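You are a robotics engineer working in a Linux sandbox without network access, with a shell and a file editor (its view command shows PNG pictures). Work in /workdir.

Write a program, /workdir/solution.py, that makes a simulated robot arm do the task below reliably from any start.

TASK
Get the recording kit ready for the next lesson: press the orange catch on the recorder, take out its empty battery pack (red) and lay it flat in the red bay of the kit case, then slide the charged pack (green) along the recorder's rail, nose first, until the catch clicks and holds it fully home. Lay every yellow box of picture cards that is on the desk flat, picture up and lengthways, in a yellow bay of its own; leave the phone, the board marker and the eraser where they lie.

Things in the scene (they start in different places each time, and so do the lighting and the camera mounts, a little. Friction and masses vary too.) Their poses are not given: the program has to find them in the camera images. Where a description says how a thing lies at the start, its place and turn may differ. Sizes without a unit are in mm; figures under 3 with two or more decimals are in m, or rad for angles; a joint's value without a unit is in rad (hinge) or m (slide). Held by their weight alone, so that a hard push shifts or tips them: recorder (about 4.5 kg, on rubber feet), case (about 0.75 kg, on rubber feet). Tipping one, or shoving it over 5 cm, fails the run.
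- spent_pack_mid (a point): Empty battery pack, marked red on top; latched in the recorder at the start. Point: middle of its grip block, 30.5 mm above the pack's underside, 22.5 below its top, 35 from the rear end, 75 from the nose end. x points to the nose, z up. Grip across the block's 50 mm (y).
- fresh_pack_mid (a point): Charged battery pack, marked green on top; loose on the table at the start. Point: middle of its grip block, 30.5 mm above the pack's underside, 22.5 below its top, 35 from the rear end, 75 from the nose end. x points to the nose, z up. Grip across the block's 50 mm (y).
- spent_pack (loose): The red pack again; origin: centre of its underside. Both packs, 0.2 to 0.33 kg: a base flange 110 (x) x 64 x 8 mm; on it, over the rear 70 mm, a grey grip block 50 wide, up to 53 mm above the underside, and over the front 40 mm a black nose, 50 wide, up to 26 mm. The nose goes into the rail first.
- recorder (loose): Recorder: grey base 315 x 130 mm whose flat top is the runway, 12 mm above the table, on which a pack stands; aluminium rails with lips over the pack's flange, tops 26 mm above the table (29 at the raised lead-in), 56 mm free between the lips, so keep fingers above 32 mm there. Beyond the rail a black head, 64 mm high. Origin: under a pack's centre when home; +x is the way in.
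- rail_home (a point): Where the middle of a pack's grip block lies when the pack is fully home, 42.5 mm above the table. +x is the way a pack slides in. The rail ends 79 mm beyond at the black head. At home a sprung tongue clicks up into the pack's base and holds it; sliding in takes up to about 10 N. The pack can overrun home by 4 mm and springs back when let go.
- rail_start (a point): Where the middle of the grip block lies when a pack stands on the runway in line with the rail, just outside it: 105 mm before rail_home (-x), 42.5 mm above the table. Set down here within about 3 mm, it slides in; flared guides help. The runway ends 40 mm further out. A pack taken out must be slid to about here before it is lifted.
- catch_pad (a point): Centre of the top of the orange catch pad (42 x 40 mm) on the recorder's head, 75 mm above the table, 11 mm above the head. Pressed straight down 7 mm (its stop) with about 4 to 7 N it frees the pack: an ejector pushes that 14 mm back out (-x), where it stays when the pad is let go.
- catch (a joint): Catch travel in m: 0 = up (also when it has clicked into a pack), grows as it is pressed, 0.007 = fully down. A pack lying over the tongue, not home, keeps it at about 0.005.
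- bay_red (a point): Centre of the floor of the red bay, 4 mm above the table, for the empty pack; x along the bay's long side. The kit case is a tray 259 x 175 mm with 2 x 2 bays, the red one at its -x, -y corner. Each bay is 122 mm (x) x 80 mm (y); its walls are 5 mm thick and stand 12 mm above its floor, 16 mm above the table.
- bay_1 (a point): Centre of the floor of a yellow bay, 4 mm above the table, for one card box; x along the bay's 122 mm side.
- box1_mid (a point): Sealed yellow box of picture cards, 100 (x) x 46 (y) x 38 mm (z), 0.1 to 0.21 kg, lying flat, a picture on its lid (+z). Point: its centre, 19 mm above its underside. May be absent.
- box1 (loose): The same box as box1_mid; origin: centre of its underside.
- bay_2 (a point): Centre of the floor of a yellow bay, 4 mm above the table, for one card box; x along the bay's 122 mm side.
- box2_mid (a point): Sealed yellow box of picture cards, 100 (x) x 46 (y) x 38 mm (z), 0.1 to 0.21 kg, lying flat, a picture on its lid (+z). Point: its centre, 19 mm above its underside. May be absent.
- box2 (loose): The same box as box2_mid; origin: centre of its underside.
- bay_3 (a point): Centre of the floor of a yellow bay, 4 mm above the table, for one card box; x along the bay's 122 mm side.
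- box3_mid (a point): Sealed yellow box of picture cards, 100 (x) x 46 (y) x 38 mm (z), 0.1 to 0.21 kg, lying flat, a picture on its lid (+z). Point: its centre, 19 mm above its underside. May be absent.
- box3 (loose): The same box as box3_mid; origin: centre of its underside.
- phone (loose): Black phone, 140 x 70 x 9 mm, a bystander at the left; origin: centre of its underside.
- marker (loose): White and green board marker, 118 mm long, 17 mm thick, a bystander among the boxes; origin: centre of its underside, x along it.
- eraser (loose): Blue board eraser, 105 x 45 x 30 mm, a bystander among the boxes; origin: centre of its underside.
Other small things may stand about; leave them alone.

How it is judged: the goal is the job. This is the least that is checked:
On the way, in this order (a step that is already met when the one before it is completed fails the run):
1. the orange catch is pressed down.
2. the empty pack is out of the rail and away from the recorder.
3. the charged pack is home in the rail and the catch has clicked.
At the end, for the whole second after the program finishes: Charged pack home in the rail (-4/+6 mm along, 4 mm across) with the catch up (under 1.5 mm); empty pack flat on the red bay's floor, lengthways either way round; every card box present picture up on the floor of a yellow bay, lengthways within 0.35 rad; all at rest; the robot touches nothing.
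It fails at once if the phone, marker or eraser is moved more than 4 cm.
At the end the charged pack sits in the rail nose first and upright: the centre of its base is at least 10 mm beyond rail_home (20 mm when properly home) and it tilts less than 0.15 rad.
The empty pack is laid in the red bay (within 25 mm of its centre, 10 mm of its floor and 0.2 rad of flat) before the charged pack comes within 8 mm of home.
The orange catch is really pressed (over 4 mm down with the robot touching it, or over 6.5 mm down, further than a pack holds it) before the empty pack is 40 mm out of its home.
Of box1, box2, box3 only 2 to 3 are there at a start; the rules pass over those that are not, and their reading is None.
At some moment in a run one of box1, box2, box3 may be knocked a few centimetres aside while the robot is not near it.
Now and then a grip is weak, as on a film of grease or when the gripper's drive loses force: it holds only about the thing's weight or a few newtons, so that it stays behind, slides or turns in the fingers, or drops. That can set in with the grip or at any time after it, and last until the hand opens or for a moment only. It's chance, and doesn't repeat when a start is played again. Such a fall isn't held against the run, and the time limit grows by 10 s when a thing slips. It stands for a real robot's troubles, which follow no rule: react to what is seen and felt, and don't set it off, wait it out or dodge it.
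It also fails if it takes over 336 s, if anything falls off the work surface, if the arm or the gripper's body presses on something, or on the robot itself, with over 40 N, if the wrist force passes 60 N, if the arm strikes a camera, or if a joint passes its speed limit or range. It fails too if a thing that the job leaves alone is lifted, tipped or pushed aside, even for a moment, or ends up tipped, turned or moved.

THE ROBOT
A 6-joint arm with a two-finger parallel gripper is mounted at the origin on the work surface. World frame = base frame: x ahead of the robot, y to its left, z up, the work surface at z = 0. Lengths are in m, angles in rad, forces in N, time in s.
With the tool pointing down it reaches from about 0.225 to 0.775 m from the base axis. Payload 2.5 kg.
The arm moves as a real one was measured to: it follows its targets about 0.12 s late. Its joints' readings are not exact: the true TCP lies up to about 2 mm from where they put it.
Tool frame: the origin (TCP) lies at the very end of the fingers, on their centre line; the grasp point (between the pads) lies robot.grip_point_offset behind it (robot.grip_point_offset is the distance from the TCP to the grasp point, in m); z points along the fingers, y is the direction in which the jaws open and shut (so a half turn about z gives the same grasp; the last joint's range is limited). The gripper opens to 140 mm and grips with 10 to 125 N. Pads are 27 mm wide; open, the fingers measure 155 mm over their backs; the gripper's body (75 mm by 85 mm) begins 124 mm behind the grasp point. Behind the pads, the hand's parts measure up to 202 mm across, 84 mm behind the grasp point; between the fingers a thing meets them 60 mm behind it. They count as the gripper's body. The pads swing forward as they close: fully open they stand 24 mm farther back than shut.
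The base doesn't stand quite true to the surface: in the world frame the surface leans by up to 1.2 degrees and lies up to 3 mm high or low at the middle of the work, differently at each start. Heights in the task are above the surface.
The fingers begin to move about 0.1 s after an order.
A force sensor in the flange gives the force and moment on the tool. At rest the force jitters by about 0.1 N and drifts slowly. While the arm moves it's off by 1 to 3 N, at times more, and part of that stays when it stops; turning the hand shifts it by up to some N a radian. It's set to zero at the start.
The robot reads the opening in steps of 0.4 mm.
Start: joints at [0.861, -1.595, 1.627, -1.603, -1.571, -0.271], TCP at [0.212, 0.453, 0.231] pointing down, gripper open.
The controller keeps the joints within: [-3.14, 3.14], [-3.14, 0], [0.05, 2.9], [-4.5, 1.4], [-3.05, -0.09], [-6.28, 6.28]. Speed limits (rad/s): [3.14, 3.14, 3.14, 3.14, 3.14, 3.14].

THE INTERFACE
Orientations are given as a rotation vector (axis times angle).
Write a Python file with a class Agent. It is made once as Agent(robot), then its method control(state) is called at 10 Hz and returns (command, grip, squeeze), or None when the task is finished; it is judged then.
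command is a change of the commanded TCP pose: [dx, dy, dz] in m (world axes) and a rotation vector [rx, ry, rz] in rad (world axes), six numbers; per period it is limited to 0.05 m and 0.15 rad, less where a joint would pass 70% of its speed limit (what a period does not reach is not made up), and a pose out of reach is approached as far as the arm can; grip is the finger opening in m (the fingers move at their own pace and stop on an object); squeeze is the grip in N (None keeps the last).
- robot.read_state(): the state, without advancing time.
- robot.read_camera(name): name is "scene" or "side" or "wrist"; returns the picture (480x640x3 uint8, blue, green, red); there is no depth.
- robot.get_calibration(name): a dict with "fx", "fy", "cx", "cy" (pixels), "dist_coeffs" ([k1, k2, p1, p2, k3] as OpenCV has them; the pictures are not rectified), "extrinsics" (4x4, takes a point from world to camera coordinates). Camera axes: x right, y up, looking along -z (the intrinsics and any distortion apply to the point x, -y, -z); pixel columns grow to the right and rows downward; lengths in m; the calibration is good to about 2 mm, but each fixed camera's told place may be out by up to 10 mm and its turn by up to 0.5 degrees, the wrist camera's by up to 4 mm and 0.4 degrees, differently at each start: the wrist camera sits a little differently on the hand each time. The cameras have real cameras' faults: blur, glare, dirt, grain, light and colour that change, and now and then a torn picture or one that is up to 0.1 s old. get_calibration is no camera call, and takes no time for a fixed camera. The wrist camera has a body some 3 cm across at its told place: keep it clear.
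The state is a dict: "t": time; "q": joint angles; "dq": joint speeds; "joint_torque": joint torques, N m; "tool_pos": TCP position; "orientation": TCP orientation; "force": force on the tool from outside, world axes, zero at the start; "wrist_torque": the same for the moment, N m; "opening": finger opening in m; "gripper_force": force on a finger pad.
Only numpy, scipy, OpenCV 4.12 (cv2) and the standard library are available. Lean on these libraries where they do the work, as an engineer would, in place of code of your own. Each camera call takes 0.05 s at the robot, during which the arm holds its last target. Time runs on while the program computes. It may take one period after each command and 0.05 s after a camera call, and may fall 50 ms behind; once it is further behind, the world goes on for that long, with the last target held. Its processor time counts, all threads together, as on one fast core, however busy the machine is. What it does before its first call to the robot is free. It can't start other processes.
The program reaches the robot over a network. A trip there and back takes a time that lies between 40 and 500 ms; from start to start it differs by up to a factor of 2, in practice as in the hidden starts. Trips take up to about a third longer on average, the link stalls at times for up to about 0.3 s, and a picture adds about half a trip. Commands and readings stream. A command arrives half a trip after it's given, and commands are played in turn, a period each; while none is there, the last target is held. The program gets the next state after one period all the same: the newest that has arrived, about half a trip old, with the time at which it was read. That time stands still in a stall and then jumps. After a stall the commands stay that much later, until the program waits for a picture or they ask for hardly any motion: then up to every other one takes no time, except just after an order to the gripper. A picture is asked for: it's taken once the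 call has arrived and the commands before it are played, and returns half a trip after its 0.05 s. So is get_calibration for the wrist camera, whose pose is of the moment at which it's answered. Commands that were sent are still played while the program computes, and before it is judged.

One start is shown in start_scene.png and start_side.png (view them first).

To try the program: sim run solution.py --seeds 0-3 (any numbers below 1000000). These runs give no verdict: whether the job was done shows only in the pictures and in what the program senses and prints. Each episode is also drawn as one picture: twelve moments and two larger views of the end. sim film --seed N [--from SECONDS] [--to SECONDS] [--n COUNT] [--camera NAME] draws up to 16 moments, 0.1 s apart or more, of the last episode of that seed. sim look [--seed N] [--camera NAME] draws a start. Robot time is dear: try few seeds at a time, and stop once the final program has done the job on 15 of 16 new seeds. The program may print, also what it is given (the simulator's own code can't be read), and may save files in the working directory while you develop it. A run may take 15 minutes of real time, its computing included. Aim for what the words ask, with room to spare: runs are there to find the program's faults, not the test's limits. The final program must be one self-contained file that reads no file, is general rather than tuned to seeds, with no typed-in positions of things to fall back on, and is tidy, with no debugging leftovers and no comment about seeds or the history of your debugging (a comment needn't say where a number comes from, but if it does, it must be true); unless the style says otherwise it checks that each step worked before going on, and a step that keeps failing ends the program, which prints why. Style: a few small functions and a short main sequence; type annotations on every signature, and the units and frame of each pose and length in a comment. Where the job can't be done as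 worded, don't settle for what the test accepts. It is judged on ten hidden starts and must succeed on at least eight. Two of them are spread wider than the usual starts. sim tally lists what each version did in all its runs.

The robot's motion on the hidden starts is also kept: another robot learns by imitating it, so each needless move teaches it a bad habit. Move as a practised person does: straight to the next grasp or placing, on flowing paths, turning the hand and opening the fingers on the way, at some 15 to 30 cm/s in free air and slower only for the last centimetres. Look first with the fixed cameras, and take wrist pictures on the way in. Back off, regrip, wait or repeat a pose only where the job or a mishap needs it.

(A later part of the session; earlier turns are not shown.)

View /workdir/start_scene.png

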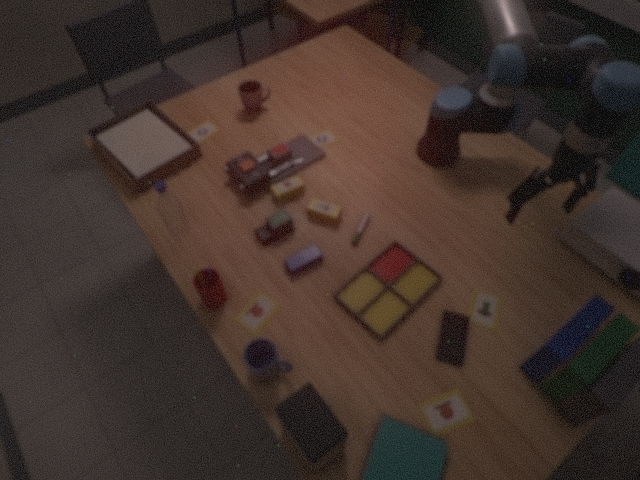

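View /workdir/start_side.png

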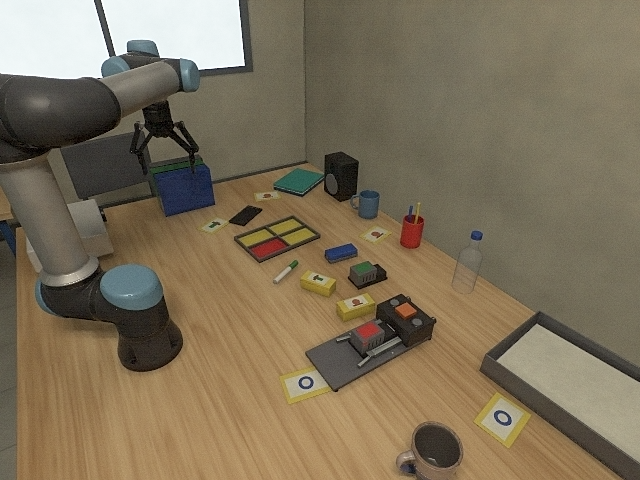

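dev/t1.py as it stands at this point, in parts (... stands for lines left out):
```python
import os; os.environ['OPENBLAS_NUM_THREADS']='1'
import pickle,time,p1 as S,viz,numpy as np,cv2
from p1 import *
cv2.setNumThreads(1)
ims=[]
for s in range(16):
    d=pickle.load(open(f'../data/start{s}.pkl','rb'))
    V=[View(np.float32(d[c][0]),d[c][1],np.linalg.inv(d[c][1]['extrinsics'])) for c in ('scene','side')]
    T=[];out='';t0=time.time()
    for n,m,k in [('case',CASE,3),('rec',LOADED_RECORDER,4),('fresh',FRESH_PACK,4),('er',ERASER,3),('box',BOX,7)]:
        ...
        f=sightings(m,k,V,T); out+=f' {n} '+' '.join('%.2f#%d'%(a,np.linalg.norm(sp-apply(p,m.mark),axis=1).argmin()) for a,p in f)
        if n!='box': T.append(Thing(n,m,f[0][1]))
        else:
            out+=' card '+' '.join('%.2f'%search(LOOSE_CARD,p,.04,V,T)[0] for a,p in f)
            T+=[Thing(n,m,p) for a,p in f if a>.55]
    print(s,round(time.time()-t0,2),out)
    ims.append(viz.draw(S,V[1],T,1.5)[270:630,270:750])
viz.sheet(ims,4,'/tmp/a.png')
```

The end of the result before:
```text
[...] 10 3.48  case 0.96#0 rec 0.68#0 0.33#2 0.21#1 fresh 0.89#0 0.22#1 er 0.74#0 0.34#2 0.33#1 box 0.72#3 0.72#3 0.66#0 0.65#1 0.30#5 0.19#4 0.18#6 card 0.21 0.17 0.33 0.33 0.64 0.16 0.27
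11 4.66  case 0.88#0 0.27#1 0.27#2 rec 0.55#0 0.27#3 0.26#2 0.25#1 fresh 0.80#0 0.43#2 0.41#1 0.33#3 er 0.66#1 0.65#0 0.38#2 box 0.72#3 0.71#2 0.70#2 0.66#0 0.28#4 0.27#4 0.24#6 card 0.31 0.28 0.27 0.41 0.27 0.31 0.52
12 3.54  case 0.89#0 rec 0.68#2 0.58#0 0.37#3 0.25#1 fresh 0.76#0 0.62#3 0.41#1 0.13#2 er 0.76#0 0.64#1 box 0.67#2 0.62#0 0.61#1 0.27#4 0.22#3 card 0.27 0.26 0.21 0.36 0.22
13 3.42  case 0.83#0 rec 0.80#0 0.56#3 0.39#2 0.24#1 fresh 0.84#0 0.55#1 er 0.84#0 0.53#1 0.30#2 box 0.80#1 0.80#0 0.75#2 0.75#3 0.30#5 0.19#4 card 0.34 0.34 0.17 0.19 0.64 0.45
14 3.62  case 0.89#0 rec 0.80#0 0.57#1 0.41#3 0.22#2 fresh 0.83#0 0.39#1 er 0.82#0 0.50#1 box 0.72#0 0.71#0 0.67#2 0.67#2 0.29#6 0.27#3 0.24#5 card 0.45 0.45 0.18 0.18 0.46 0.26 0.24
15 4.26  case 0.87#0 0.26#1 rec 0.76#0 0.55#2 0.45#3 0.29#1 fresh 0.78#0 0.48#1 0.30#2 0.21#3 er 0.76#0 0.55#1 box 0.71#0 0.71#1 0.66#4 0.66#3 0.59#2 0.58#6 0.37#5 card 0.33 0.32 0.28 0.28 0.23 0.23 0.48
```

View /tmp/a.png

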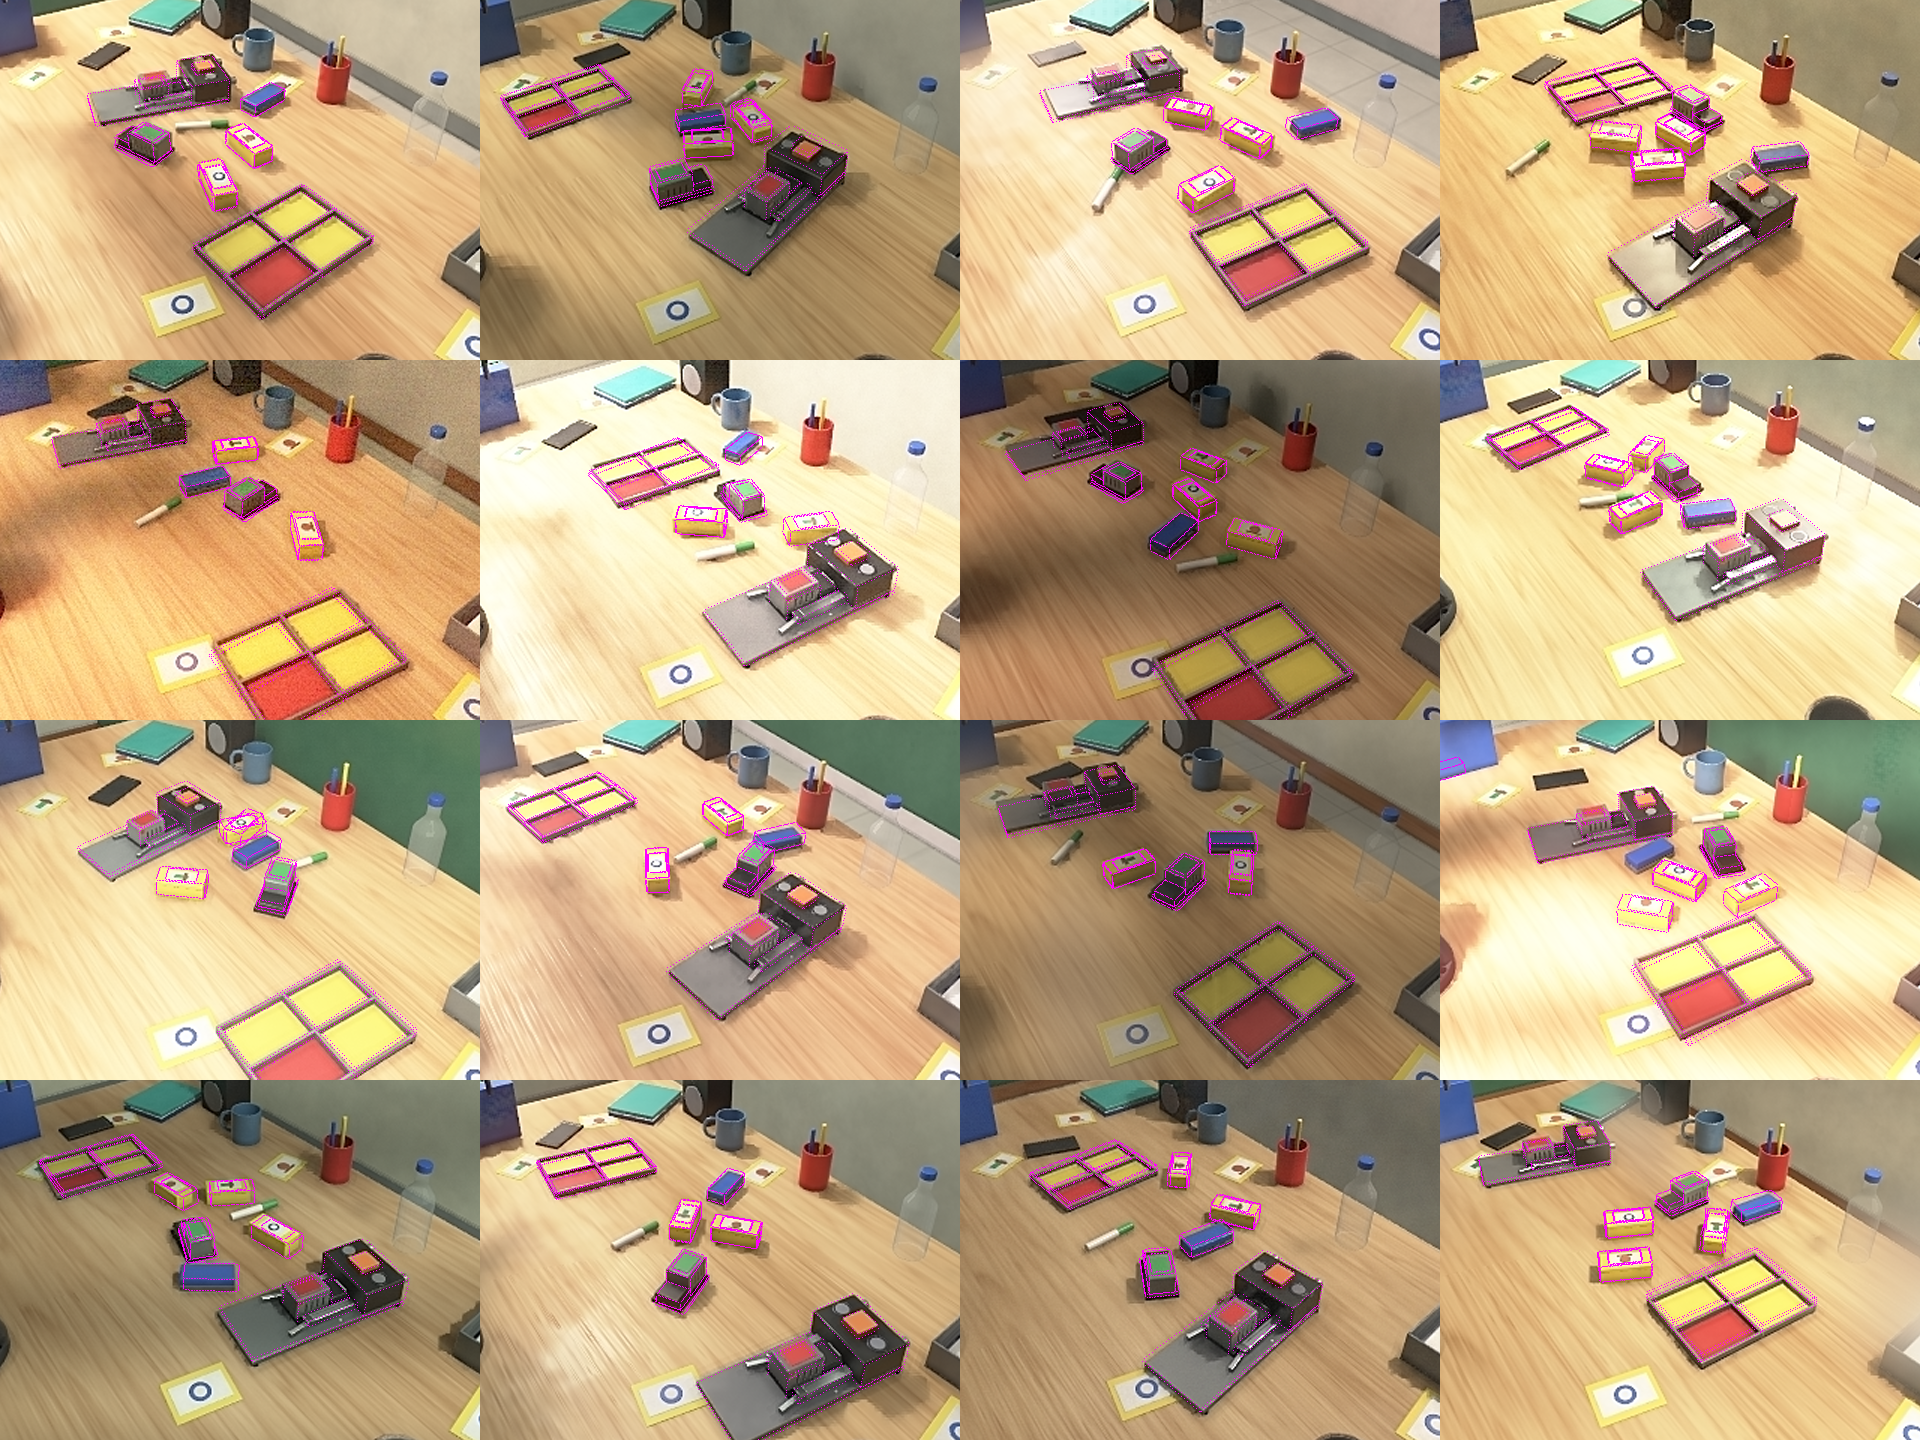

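```bash
cd /workdir/dev; python3 - <<'E'
s=open('p1.py').read()
a=s.index("def match("); b=s.index("def turned(")
s=s[:a]+'''def correlate(seen: Array, templates: Array, masks: Array) -> Array:
    """Masked, normalised correlation of each template at each shift over `seen`, in one batch."""
    windows = sliding_window_view(seen, masks.shape[1:], axis=(0, 1))
    masks = np.float32(masks).reshape(len(masks), -1)
    area = masks.sum(1)
    product = seen_spread = template_spread = 0
    for channel in range(3):
        window = windows[:, :, channel].reshape(-1, masks.shape[1]) - seen[..., channel].mean()
        template = templates[..., channel].reshape(masks.shape)
        template = masks * (template - ((template * masks).sum(1) / area)[:, None])
        product += window @ template.T
        seen_spread += window ** 2 @ masks.T - (window @ masks.T) ** 2 / area
        template_spread += (template ** 2).sum(1)
    scores = product / np.sqrt((seen_spread + 0.03 * template_spread) * template_spread + 1e-9)
    return scores.T.reshape(-1, *windows.shape[:2])


def match(model: Model, guesses: Sequence[Array], radius: float, views: Sequence[View],
          others: Sequence[Thing]) -> tuple[float, Array]:
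    """Slide renderings of the guessed poses (table frame) up to `radius` m over the pictures.

    The guesses share the place of the model's mark. Returns the best correlation and its pose.
    """
    pivot = apply(guesses[0], model.mark)
    reach = np.linalg.norm((model.size / 2 + abs(model.centre - model.mark))[:2]) + 0.018
    cell = min(reach / 17, 0.009)
    count, slide = int(reach / cell), int(np.ceil(radius / cell))
    grid = level_grid(pivot, count, cell)
    rays, shifts = grid.reshape(-1, 3), level_grid(np.zeros(3), slide, cell)
    near = [t for t in others if np.linalg.norm(t.centre() - pivot) < reach + t.model.size[0] / 2]
    scores = np.zeros((len(guesses), *shifts.shape[:2]))
    for view in views:
        backdrop = cast(near, view.camera[:3, 3], rays)[1]
        templates, masks = [], []
        for guess in guesses:
            depth, colour = cast([Thing("", model, guess)], view.camera[:3, 3], rays)
            inside = np.isfinite(depth)
            drawn = np.where(inside[:, None], colour, backdrop).reshape(grid.shape)
            templates.append(cv2.GaussianBlur(drawn, (3, 3), 0.8))
            masks.append(cv2.dilate(np.uint8(inside).reshape(grid.shape[:2]), np.ones((5, 5))))
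        seen = rectify(view, level_grid(pivot, count + slide, cell))
        scores += correlate(seen, features(np.array(templates)), np.array(masks)) / len(views)
    for twin in (thing for thing in others if thing.model is model):
        scores[:, np.linalg.norm(pivot + shifts - twin.centre(), axis=2) < 0.04] = -1
    best, i, j = np.unravel_index(scores.argmax(), scores.shape)
    return float(scores.max()), pose_of(*shifts[i, j]) @ guesses[best]


'''+s[b:]
s=s.replace("import numpy as np\n","import numpy as np\nfrom numpy.lib.stride_tricks import sliding_window_view\n")
s=s.replace("LOOSE_CARD = Model((-40, 40, -27, 27, 1, 1.3, WHITE), (-52, 52, -37, 37, 0, 1, YELLOW))\n","").replace("BOX, LOOSE_CARD,","BOX,")
s=s.replace('''    middle = len(grid) // 2
    pitch = np.linalg.norm(pixels[middle, middle] - pixels[middle + 1, middle + 1]) / 1.4
    smooth = cv2.blur(view.image, (int(pitch) | 1,) * 2)
''','').replace("cv2.remap(smooth,","cv2.remap(view.smooth,").replace("    image: Array  # float32 BGR\n","    image: Array  # float32 BGR\n    smooth: Array  # the same, blurred\n")
s+='''

# ---------------------------------------------------------------- measuring things exactly

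def visible_edges(thing: Thing, view: View, others: Sequence[Thing]) -> tuple[Array, Array, Array]:
    """Edge points in view (m, own frame), their normals in the picture and their colour steps."""
    points, directions = thing.model.edges()
    eye, spots = view.camera[:3, 3], apply(thing.pose, points)
    across = np.cross(spots - eye, directions @ thing.pose[:3, :3].T)
    across *= 0.0012 / np.linalg.norm(across, axis=1, keepdims=True)
    things = {thing, *others, *view.hand}
    depth, colour = cast(things, eye, np.vstack([spots, spots + across, spots - across]))
    depth, colour = depth.reshape(3, -1), colour.reshape(3, -1, 3)
    to_camera = np.linalg.inv(view.camera)
    pixels = project(view.lens, apply(to_camera, spots))
    tangents = project(view.lens, apply(to_camera @ thing.pose, points + 0.001 * directions)) - pixels
    normals = tangents[:, ::-1] * [1, -1] / np.linalg.norm(tangents, axis=1, keepdims=True)
    aside = project(view.lens, apply(to_camera, spots + across)) - pixels
    steps = (colour[1] - colour[2]) * np.sign((aside * normals).sum(1))[:, None]
    inside = ((pixels > 12) & (pixels < np.array(view.image.shape[1::-1]) - 12)).all(1)
    keep = inside & (depth[0] > 0.998) & (depth.min(0) > 0.9) & steps.any(1)
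    return points[keep], normals[keep], steps[keep]


def edge_offsets(image: Array, pixels: Array, normals: Array, steps: Array, reach: int) -> Array:
    """Distance (pixels) along each normal to the expected colour step; nan where there is none."""
    shifts = np.arange(-reach - 1, reach + 1.1, 0.5)
    lines = np.float32(pixels[:, None] + shifts[:, None] * normals[:, None])
    stress_hue = np.eye(3) - 0.5 / 3
    profile = cv2.remap(image, lines, None, cv2.INTER_LINEAR) @ stress_hue
    change, steps = profile[:, 4:] - profile[:, :-4], steps @ stress_hue
    agreement = np.einsum("nsc,nc->ns", change, steps / np.linalg.norm(steps, axis=1)[:, None])
    strength = np.sqrt(np.maximum(agreement, 0) * np.linalg.norm(change, axis=2))
    strength = ndimage.gaussian_filter1d(strength, 1.0)
    peak = (strength * np.exp(-0.5 * (shifts[2:-2] / reach) ** 2))[:, 1:-1].argmax(1) + 1
    left, top, right = (strength[np.arange(len(peak)), peak + k] for k in (-1, 0, 1))
    offsets = shifts[peak + 2] + 0.25 * (right - left) / np.maximum(2 * top - left - right, 1e-6)
    found = (top >= np.maximum(left, right)) & (top > 0.06 * profile.mean((1, 2)) + 1)
    return np.where(found, offsets, np.nan)


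def fit_edges(thing: Thing, view: View, others: Sequence[Thing],
              in_camera: Callable[[Array], Array], prior: Array) -> tuple[Array, Array, float]:
    """Fit unknowns of mean zero and covariance `prior`; in_camera makes them a camera-frame pose.

    Returns the unknowns, their covariance and the share of the model's edges that fit the picture.
    """
    points, normals, steps = visible_edges(thing, view, others)
    unknowns = np.zeros(len(prior))
    if len(points) < 25:
        return unknowns, prior, 0.0
    pixels = project(view.lens, apply(in_camera(unknowns), points))
    moved = np.array([apply(in_camera(step), points) for step in 1e-5 * np.eye(len(prior))])
    jacobian = ((project(view.lens, moved) - pixels) * normals).sum(2).T / 1e-5
    for reach, scale in ((10, 4.0), (6, 2.0), (4, 1.0), (3, 0.7)):  # pixels
        misfit = np.nan_to_num(edge_offsets(view.image, pixels, normals, steps, reach), nan=1e3)
        for _ in range(4):
            weighted = jacobian.T / (1 + (misfit / scale / 1.5) ** 2) ** 2 / (1.5 * scale) ** 2
            covariance = np.linalg.inv(weighted @ jacobian + np.linalg.inv(prior))
            change = covariance @ (weighted @ misfit - np.linalg.solve(prior, unknowns))
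            unknowns, misfit = unknowns + change, misfit - jacobian @ change
        pixels = project(view.lens, apply(in_camera(unknowns), points))
    return unknowns, covariance, float(np.mean(abs(misfit) < 1.2))


# How far a pose may differ from its guess: x, y, z (m), yaw, pitch, roll (rad) in its own frame.
FIXED = np.array([2e-4, 1e-4, 3e-4, 3e-3, 3e-3, 3e-3])
STANDING = np.array([0.02, 0.02, 8e-4, 0.2, 5e-3, 5e-3])
HELD = np.array([0.02, 5e-4, 0.02, 0.01, 0.2, 0.01])
FALLEN = np.array([0.02, 0.02, 0.02, 0.3, 0.3, 0.3])


class Eyes:
    """The cameras, and a running estimate of the wrist camera's mount and the table's lean."""

    def __init__(self, robot: Any, hand: Array) -> None:
        """`hand` is the pose (m, world frame) at which the hand is standing still."""
        self.robot = robot
        self.lenses = {name: robot.get_calibration(name) for name in ("scene", "side", "wrist")}
        self.mount = np.linalg.inv(self.lenses["wrist"]["extrinsics"] @ hand)  # m, hand frame
        # The mount's six coordinates (m, rad, camera frame); the table's height (m), pitch, roll.
        self.errors = np.zeros(9)
        self.covariance = np.diag([0.0025] * 3 + [0.003] * 3 + [0.0025, 0.012, 0.012]) ** 2

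    def table(self, change: Array | float = 0.0) -> Array:
        """Pose (m, world frame) of the table frame, if the errors were changed by so much."""
        height, pitch, roll = (self.errors + change)[6:]
        return pose_of(0, 0, height + 0.5 * pitch, 0, pitch, roll)  # height counts at x = 0.5 m

    def wrist_camera(self, hand: Array, change: Array | float = 0.0) -> Array:
        """Pose (m, table frame) of the wrist camera for a hand pose in the world frame."""
        return relative(self.table(change), hand @ self.mount @ pose_of(*(self.errors + change)[:6]))

    def view(self, name: str, camera: Array, hand: tuple[Thing, ...] = ()) -> View:
        return None

    def measure(self, thing: Thing, view: View, others: Sequence[Thing], freedom: Array) -> float:
        """Fit the thing's pose to a wrist picture; returns the share of its edges that fit."""
        hand = self.table() @ view.camera @ np.linalg.inv(self.mount @ pose_of(*self.errors[:6]))
        on_hand = freedom is FIXED or freedom is HELD

        def in_camera(unknowns: Array) -> Array:
            change = unknowns[:9] * (np.arange(9) < (6 if on_hand else 9))
            return relative(self.wrist_camera(hand, change), thing.pose @ pose_of(*unknowns[9:]))

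        prior = block_diag(self.covariance, np.diag(freedom ** 2))
        unknowns, covariance, share = fit_edges(thing, view, others, in_camera, prior)
        thing.pose = thing.pose @ pose_of(*unknowns[9:])
        if share > 0.5:
            self.errors, self.covariance = self.errors + unknowns[:9], covariance[:9, :9]
        return share
'''
open('p1.py','w').write(s)
t=open('t1.py').read()
t=t.replace("View(np.float32(d[c][0]),","View(np.float32(d[c][0]),cv2.blur(np.float32(d[c][0]),(3,3)),").replace("            out+=' card '","            #")
open('t1.py','w').write(t)
E
python3 -m cProfile -s tottime t1.py | head -40
cat > t2.py <<'E'
import os; os.environ['OPENBLAS_NUM_THREADS']='1'
import pickle,time,p1 as S,viz,numpy as np,cv2
from p1 import *
np.set_printoptions(precision=1,suppress=True,linewidth=200)
def hp(st):
    T=np.eye(4);T[:3,:3]=Rotation.from_rotvec(st['orientation']).as_matrix()*[1,-1,-1];T[:3,3]=st['tool_pos'];return T
class R:
    def __init__(s,d): s.d=d
    def get_calibration(s,n): return s.d[n][1]
def wv(E,im,st):
    h=hp(st); im=np.float32(im)
    return View(im,cv2.blur(im,(3,3)),E.lenses['wrist'],E.wrist_camera(h),tuple(Thing('h',m,relative(E.table(),h)) for m in hand_models(st['opening'])))
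ims=[];er=[]
for s in list(range(16))[::-1]:
    d=pickle.load(open(f'../data/start{s}.pkl','rb')); E=Eyes(R(d),hp(d['state']))
    v=wv(E,d['wrist'][0],d['state']); sh=E.measure(v.hand[0],v,[],FIXED); print(s,round(sh,2),E.errors*1e3); er.append(E.errors*1e3)
    v=wv(E,d['wrist'][0],d['state']); ims.append(viz.draw(S,v,v.hand,2)[520:800,100:1060])
print(np.mean(er,0),np.std(er,0)); viz.sheet(ims[:10],2,'/tmp/a.png')
V=[View(np.float32(d[c][0]),cv2.blur(np.float32(d[c][0]),(3,3)),d[c][1],np.linalg.inv(d[c][1]['extrinsics'])) for c in ('scene','side')]
T=[]
for n,m,k in [('case',CASE,3),('rec',LOADED_RECORDER,4),('fresh',FRESH_PACK,4),('er',ERASER,3),('box',BOX,2),('box',BOX,2)]:
    T.append(Thing(n,m,sightings(m,k,V,T)[0][1]))
log,W=pickle.load(open('../data/probe1.pkl','rb')); ims=[]
for (im,cal,st),ids in zip(W,[(1,2),(1,2),(1,),(2,4,5),(2,4,5),(4,5,0),(0,)]):
    for i in ids:
        t=T[i]; v=wv(E,im,st); o=[x for x in T if x is not t]; t0=time.time()
        sc,p=search(t.model,t.pose,.04,[v],o); t1=time.time()
        if sc<.5: print('no',i,sc); continue
        t.pose=p; sh=E.measure(t,v,o,STANDING); c=coordinates(t.pose)
        print(t.name,i,'%.2f %.2f t %.3f %.3f'%(sc,sh,t1-t0,time.time()-t1),c*1e3,E.errors*1e3)
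        if i==ids[0]: ims.append(viz.draw(S,wv(E,im,st),[t,v.hand[1]],1.5)[:600,120:760])
        t.pose=pose_of(c[0],c[1],0,c[3])
print(np.sqrt(np.diag(E.covariance))*1e3)
viz.sheet(ims,3,'/tmp/b.png')
E
python3 t2.py
```

View /tmp/a.png

View /tmp/b.png

```text
0 0.37  case 0.91#0 rec 0.71#1 0.24#3 0.22#0 0.14#2 fresh 0.80#0 0.43#2 0.28#1 er 0.78#0 0.34#1 box 0.73#1 0.73#1 0.72#3 0.72#3 0.37#4 0.21#5 0.16#6
1 0.38  case 0.88#0 rec 0.78#0 0.61#1 0.44#3 0.19#2 fresh 0.72#0 0.31#3 0.30#2 0.19#1 er 0.76#0 0.45#1 0.41#2 box 0.61#2 0.60#5 0.59#2 0.57#4 0.56#0 0.52#1 0.22#6
2 0.37  case 0.85#0 rec 0.61#0 0.52#1 0.27#2 0.24#3 fresh 0.63#0 0.39#1 0.23#2 0.15#3 er 0.74#0 0.32#2 0.30#1 box 0.70#3 0.70#3 0.69#4 0.68#1 0.68#0 0.68#4 0.18#6
3 0.42  case 0.82#0 0.30#2 0.29#1 rec 0.59#1 0.50#3 0.25#2 0.24#0 fresh 0.58#0 0.23#3 0.21#1 0.19#2 er 0.70#0 0.49#1 0.30#2 box 0.66#3 0.63#3 0.61#2 0.61#2 0.57#5 0.57#4 0.30#6
4 0.38  case 0.86#0 rec 0.66#1 0.30#2 0.23#0 0.19#3 fresh 0.77#0 0.28#3 0.25#2 0.18#1 er 0.72#0 0.54#1 0.21#2 box 0.69#0 0.69#0 0.68#3 0.68#3 0.35#5 0.24#4 0.22#6
5 0.38  case 0.78#0 0.33#2 0.33#1 rec 0.71#0 0.50#3 0.39#2 0.25#1 fresh 0.75#0 0.23#1 er 0.60#0 0.25#1 box 0.69#2 0.69#1 0.66#0 0.27#4 0.26#3
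6 0.38  case 0.87#0 rec 0.63#1 0.23#0 0.22#3 0.10#2 fresh 0.75#0 0.29#1 0.29#3 0.27#2 er 0.67#0 0.22#1 box 0.70#2 0.69#3 0.69#1 0.65#0 0.29#5 0.29#4 0.25#6
7 0.43  case 0.81#0 0.26#1 rec 0.57#1 0.56#2 0.26#3 0.25#0 fresh 0.70#0 0.31#1 0.27#1 0.23#2 er 0.71#0 0.34#1 0.15#2 box 0.71#0 0.67#2 0.67#2 0.54#1 0.41#5 0.32#6 0.27#3
8 0.4  case 0.90#0 0.18#1 rec 0.72#0 0.29#2 0.24#1 fresh 0.77#0 0.28#2 0.21#3 0.18#1 er 0.74#0 0.47#1 0.35#2 box 0.63#1 0.62#1 0.61#2 0.23#3 0.23#5 0.22#4
9 0.37  case 0.86#0 rec 0.77#0 0.53#2 0.39#3 0.20#1 fresh 0.78#0 0.33#1 0.15#2 er 0.72#0 0.28#2 0.28#1 box 0.71#2 0.69#3 0.64#0 0.64#0 0.34#4 0.26#5
10 0.34  case 0.92#0 rec 0.68#0 0.32#2 0.21#1 fresh 0.83#0 0.19#1 er 0.72#0 0.29#2 0.28#1 box 0.68#3 0.67#3 0.62#1 0.62#1 0.28#5 0.19#4 0.15#9
11 0.45  case 0.85#0 0.25#2 0.25#1 rec 0.53#0 0.25#3 0.25#2 0.22#1 fresh 0.77#0 0.38#1 0.36#2 0.25#3 er 0.64#0 0.62#2 0.35#1 box 0.68#3 0.65#1 0.64#1 0.61#0 0.27#5 0.25#4 0.23#6
12 0.37  case 0.87#0 rec 0.67#2 0.57#0 0.37#3 0.25#1 fresh 0.72#0 0.36#1 0.19#3 0.15#2 er 0.75#0 0.57#1 box 0.63#2 0.60#0 0.58#1 0.26#4 0.22#3
13 0.34  case 0.83#0 rec 0.78#0 0.57#3 0.38#2 0.24#1 fresh 0.79#0 0.55#1 er 0.81#0 0.43#1 0.28#2 box 0.76#1 0.76#1 0.72#2 0.72#2 0.26#5 0.15#4
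14 0.33  case 0.86#0 rec 0.79#0 0.57#1 0.41#3 0.23#2 fresh 0.80#0 0.32#1 er 0.81#0 0.44#1 box 0.70#0 0.68#0 0.65#2 0.65#2 0.26#3 0.25#6 0.20#5
15 0.38  case 0.84#0 0.23#1 rec 0.74#0 0.55#2 0.43#3 0.29#1 fresh 0.72#0 0.44#1 0.24#2 0.17#3 er 0.74#0 box 0.68#0 0.68#1 0.63#3 0.62#3 0.57#6 0.57#2 0.33#5
         2302441 function calls (2280106 primitive calls) in 8.574 seconds

   Ordered by: internal time

   ncalls  tottime  percall  cumtime  percall filename:lineno(function)
    13613    1.113    0.000    1.807    0.000 p1.py:143(cast)
     1148    0.755    0.001    1.134    0.001 p1.py:208(correlate)
    64969    0.561    0.000    0.561    0.000 {method 'reduce' of 'numpy.ufunc' objects}
      752    0.370    0.000    0.370    0.000 {method 'read' of '_io.BufferedReader' objects}
      574    0.291    0.001    4.422    0.008 p1.py:225(match)
     1468    0.283    0.000    0.283    0.000 {remap}
     1644    0.259    0.000    0.259    0.000 {method 'partition' of 'numpy.ndarray' objects}
       16    0.255    0.016    0.700    0.044 viz.py:2(draw)
    67/64    0.239    0.004    0.247    0.004 {built-in method _imp.create_dynamic}
     1468    0.238    0.000    1.517    0.001 p1.py:198(rectify)
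    96907    0.225    0.000    0.225    0.000 {method 'reshape' of 'numpy.ndarray' objects}
     4911    0.196    0.000    0.196    0.000 p1.py:44(apply)
     2936    0.172    0.000    0.289    0.000 p1.py:185(features)
     1599    0.154    0.000    0.185    0.000 p1.py:175(project)
      160    0.150    0.001    1.482    0.009 p1.py:271(colour_spots)
    12334    0.133    0.000    0.133    0.000 {GaussianBlur}
     6868    0.131    0.000    0.180    0.000 p1.py:30(pose_of)
    26045    0.122    0.000    0.277    0.000 _shape_base_impl.py:1211(tile)
        1    0.120    0.120    0.120    0.120 {imwrite}
15 0.68 [ 2.9  0.2 -2.3  1.1 -0.7  0.5  0.   0.   0. ]
14 0.88 [-1.   1.9 -2.2 -1.8 -0.4  0.8  0.   0.   0. ]
13 0.8 [-2.4  0.6 -3.3 -0.8  0.4  0.3  0.   0.   0. ]
12 0.9 [ 0.2 -0.3 -4.8 -1.3 -0.9  0.3  0.   0.   0. ]
11 0.9 [-1.7  2.9  0.2 -0.   0.7  0.9  0.   0.   0. ]
10 0.85 [ 1.8  2.4 -0.1 -2.2 -1.3  0.8  0.   0.   0. ]
9 0.76 [-2.   1.1 -2.4 -1.4  0.   0.1  0.   0.   0. ]
8 0.85 [ 0.8  1.3 -2.4 -0.4 -0.5  0.7  0.   0.   0. ]
7 0.85 [ 0.5  0.9 -2.8 -1.7 -0.8  0.6  0.   0.   0. ]
6 0.83 [-1.4  1.2 -4.5 -1.7 -0.2  0.7  0.   0.   0. ]
5 0.78 [-1.2 -2.4 -1.  -1.1 -0.2 -0.9  0.   0.   0. ]
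4 0.9 [-0.5 -0.9  0.4 -1.5 -0.4 -0.2  0.   0.   0. ]
3 0.85 [-0.3  0.6 -3.7 -1.8 -0.8  0.5  0.   0.   0. ]
2 0.88 [-1.   2.7 -0.4 -0.2  0.2  0.8  0.   0.   0. ]
1 0.88 [ 2.   2.3 -2.5 -1.2 -0.9  1.1  0.   0.   0. ]
0 0.66 [-1.3  3.  -2.8 -2.9 -0.7  0.9  0.   0.   0. ]
[-0.3  1.1 -2.2 -1.2 -0.4  0.5  0.   0.   0. ] [1.5 1.4 1.5 0.9 0.5 0.5 0.  0.  0. ]
rec 1 0.66 0.70 t 0.011 0.011 [ 557.3  239.6    0.6 -237.8   -0.3   -7.3] [-0.8  3.2 -3.2 -2.6  1.6  0.1  6.   2.2 -7.3]
fresh 2 0.89 0.43 t 0.008 0.008 [ 425.7   86.5   -0.6 1970.7    5.6   -0.6] [-0.8  3.2 -3.2 -2.6  1.6  0.1  6.   2.2 -7.3]
rec 1 0.60 0.56 t 0.012 0.010 [ 555.6  239.8   -0.6 -246.7    7.8   -0.4] [-0.9  3.2 -3.2 -2.6  1.4 -0.   5.3 12.8 -6. ]
fresh 2 0.62 0.41 t 0.008 0.007 [  416.2    55.4    -0.1 -2749.5    -0.9     0.7] [-0.9  3.2 -3.2 -2.6  1.4 -0.   5.3 12.8 -6. ]
rec 1 0.70 0.55 t 0.011 0.010 [ 555.   237.9   -0.7 -239.2   -5.8    3.6] [-0.4  3.2 -3.2 -2.2  3.5 -0.3  3.9  7.8 -3.1]
fresh 2 0.89 0.64 t 0.008 0.009 [ 423.6   85.6   -1.9 1966.4    1.5    6.8] [-0.5  2.9 -3.1 -2.3  3.   1.5  2.3  4.5  0. ]
box 4 0.66 0.64 t 0.008 0.006 [ 599.7  -44.2   -0.2 1504.6    1.3    0.3] [-0.6  2.9 -3.  -2.3  2.8  1.5  2.2  4.6  0.3]
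no 5 0.03911283239722252
fresh 2 0.91 0.55 t 0.008 0.008 [ 424.3   87.    -1.3 1964.4    0.1    2.6] [-0.4  2.7 -3.  -2.2  3.5  2.3  1.3  3.6  2.8]
no 4 0.4232041537761688
box 5 0.88 0.50 t 0.009 0.007 [ 477.9 -111.4   -1.4 1277.2   -2.4   -5.5] [-0.6  2.6 -2.9 -2.3  2.8  2.6 -0.   1.3  7.7]
box 4 0.73 0.68 t 0.009 0.007 [ 602.2  -43.9   -0.6 1517.7    0.4   -0.1] [-0.3  2.6 -2.9 -2.1  3.8  2.6 -0.5  2.4  9.9]
box 5 0.79 0.77 t 0.008 0.009 [ 476.4 -111.4   -1.6 1273.3   -0.     1. ] [-0.1  2.7 -2.9 -2.   4.6  2.  -1.4  2.6 13.7]
case 0 0.80 0.61 t 0.015 0.010 [ 490.3 -291.8   -0.6   75.3   -2.4    1.8] [-0.3  2.8 -2.9 -2.1  4.1  1.8 -1.8  2.1 15.3]
case 0 0.88 0.45 t 0.014 0.014 [ 491.3 -290.8   -0.3   74.     4.3    3.2] [-0.3  2.8 -2.9 -2.1  4.1  1.8 -1.8  2.1 15.3]
[0.6 0.6 0.5 2.5 2.2 2.3 0.6 2.8 1.8]
```

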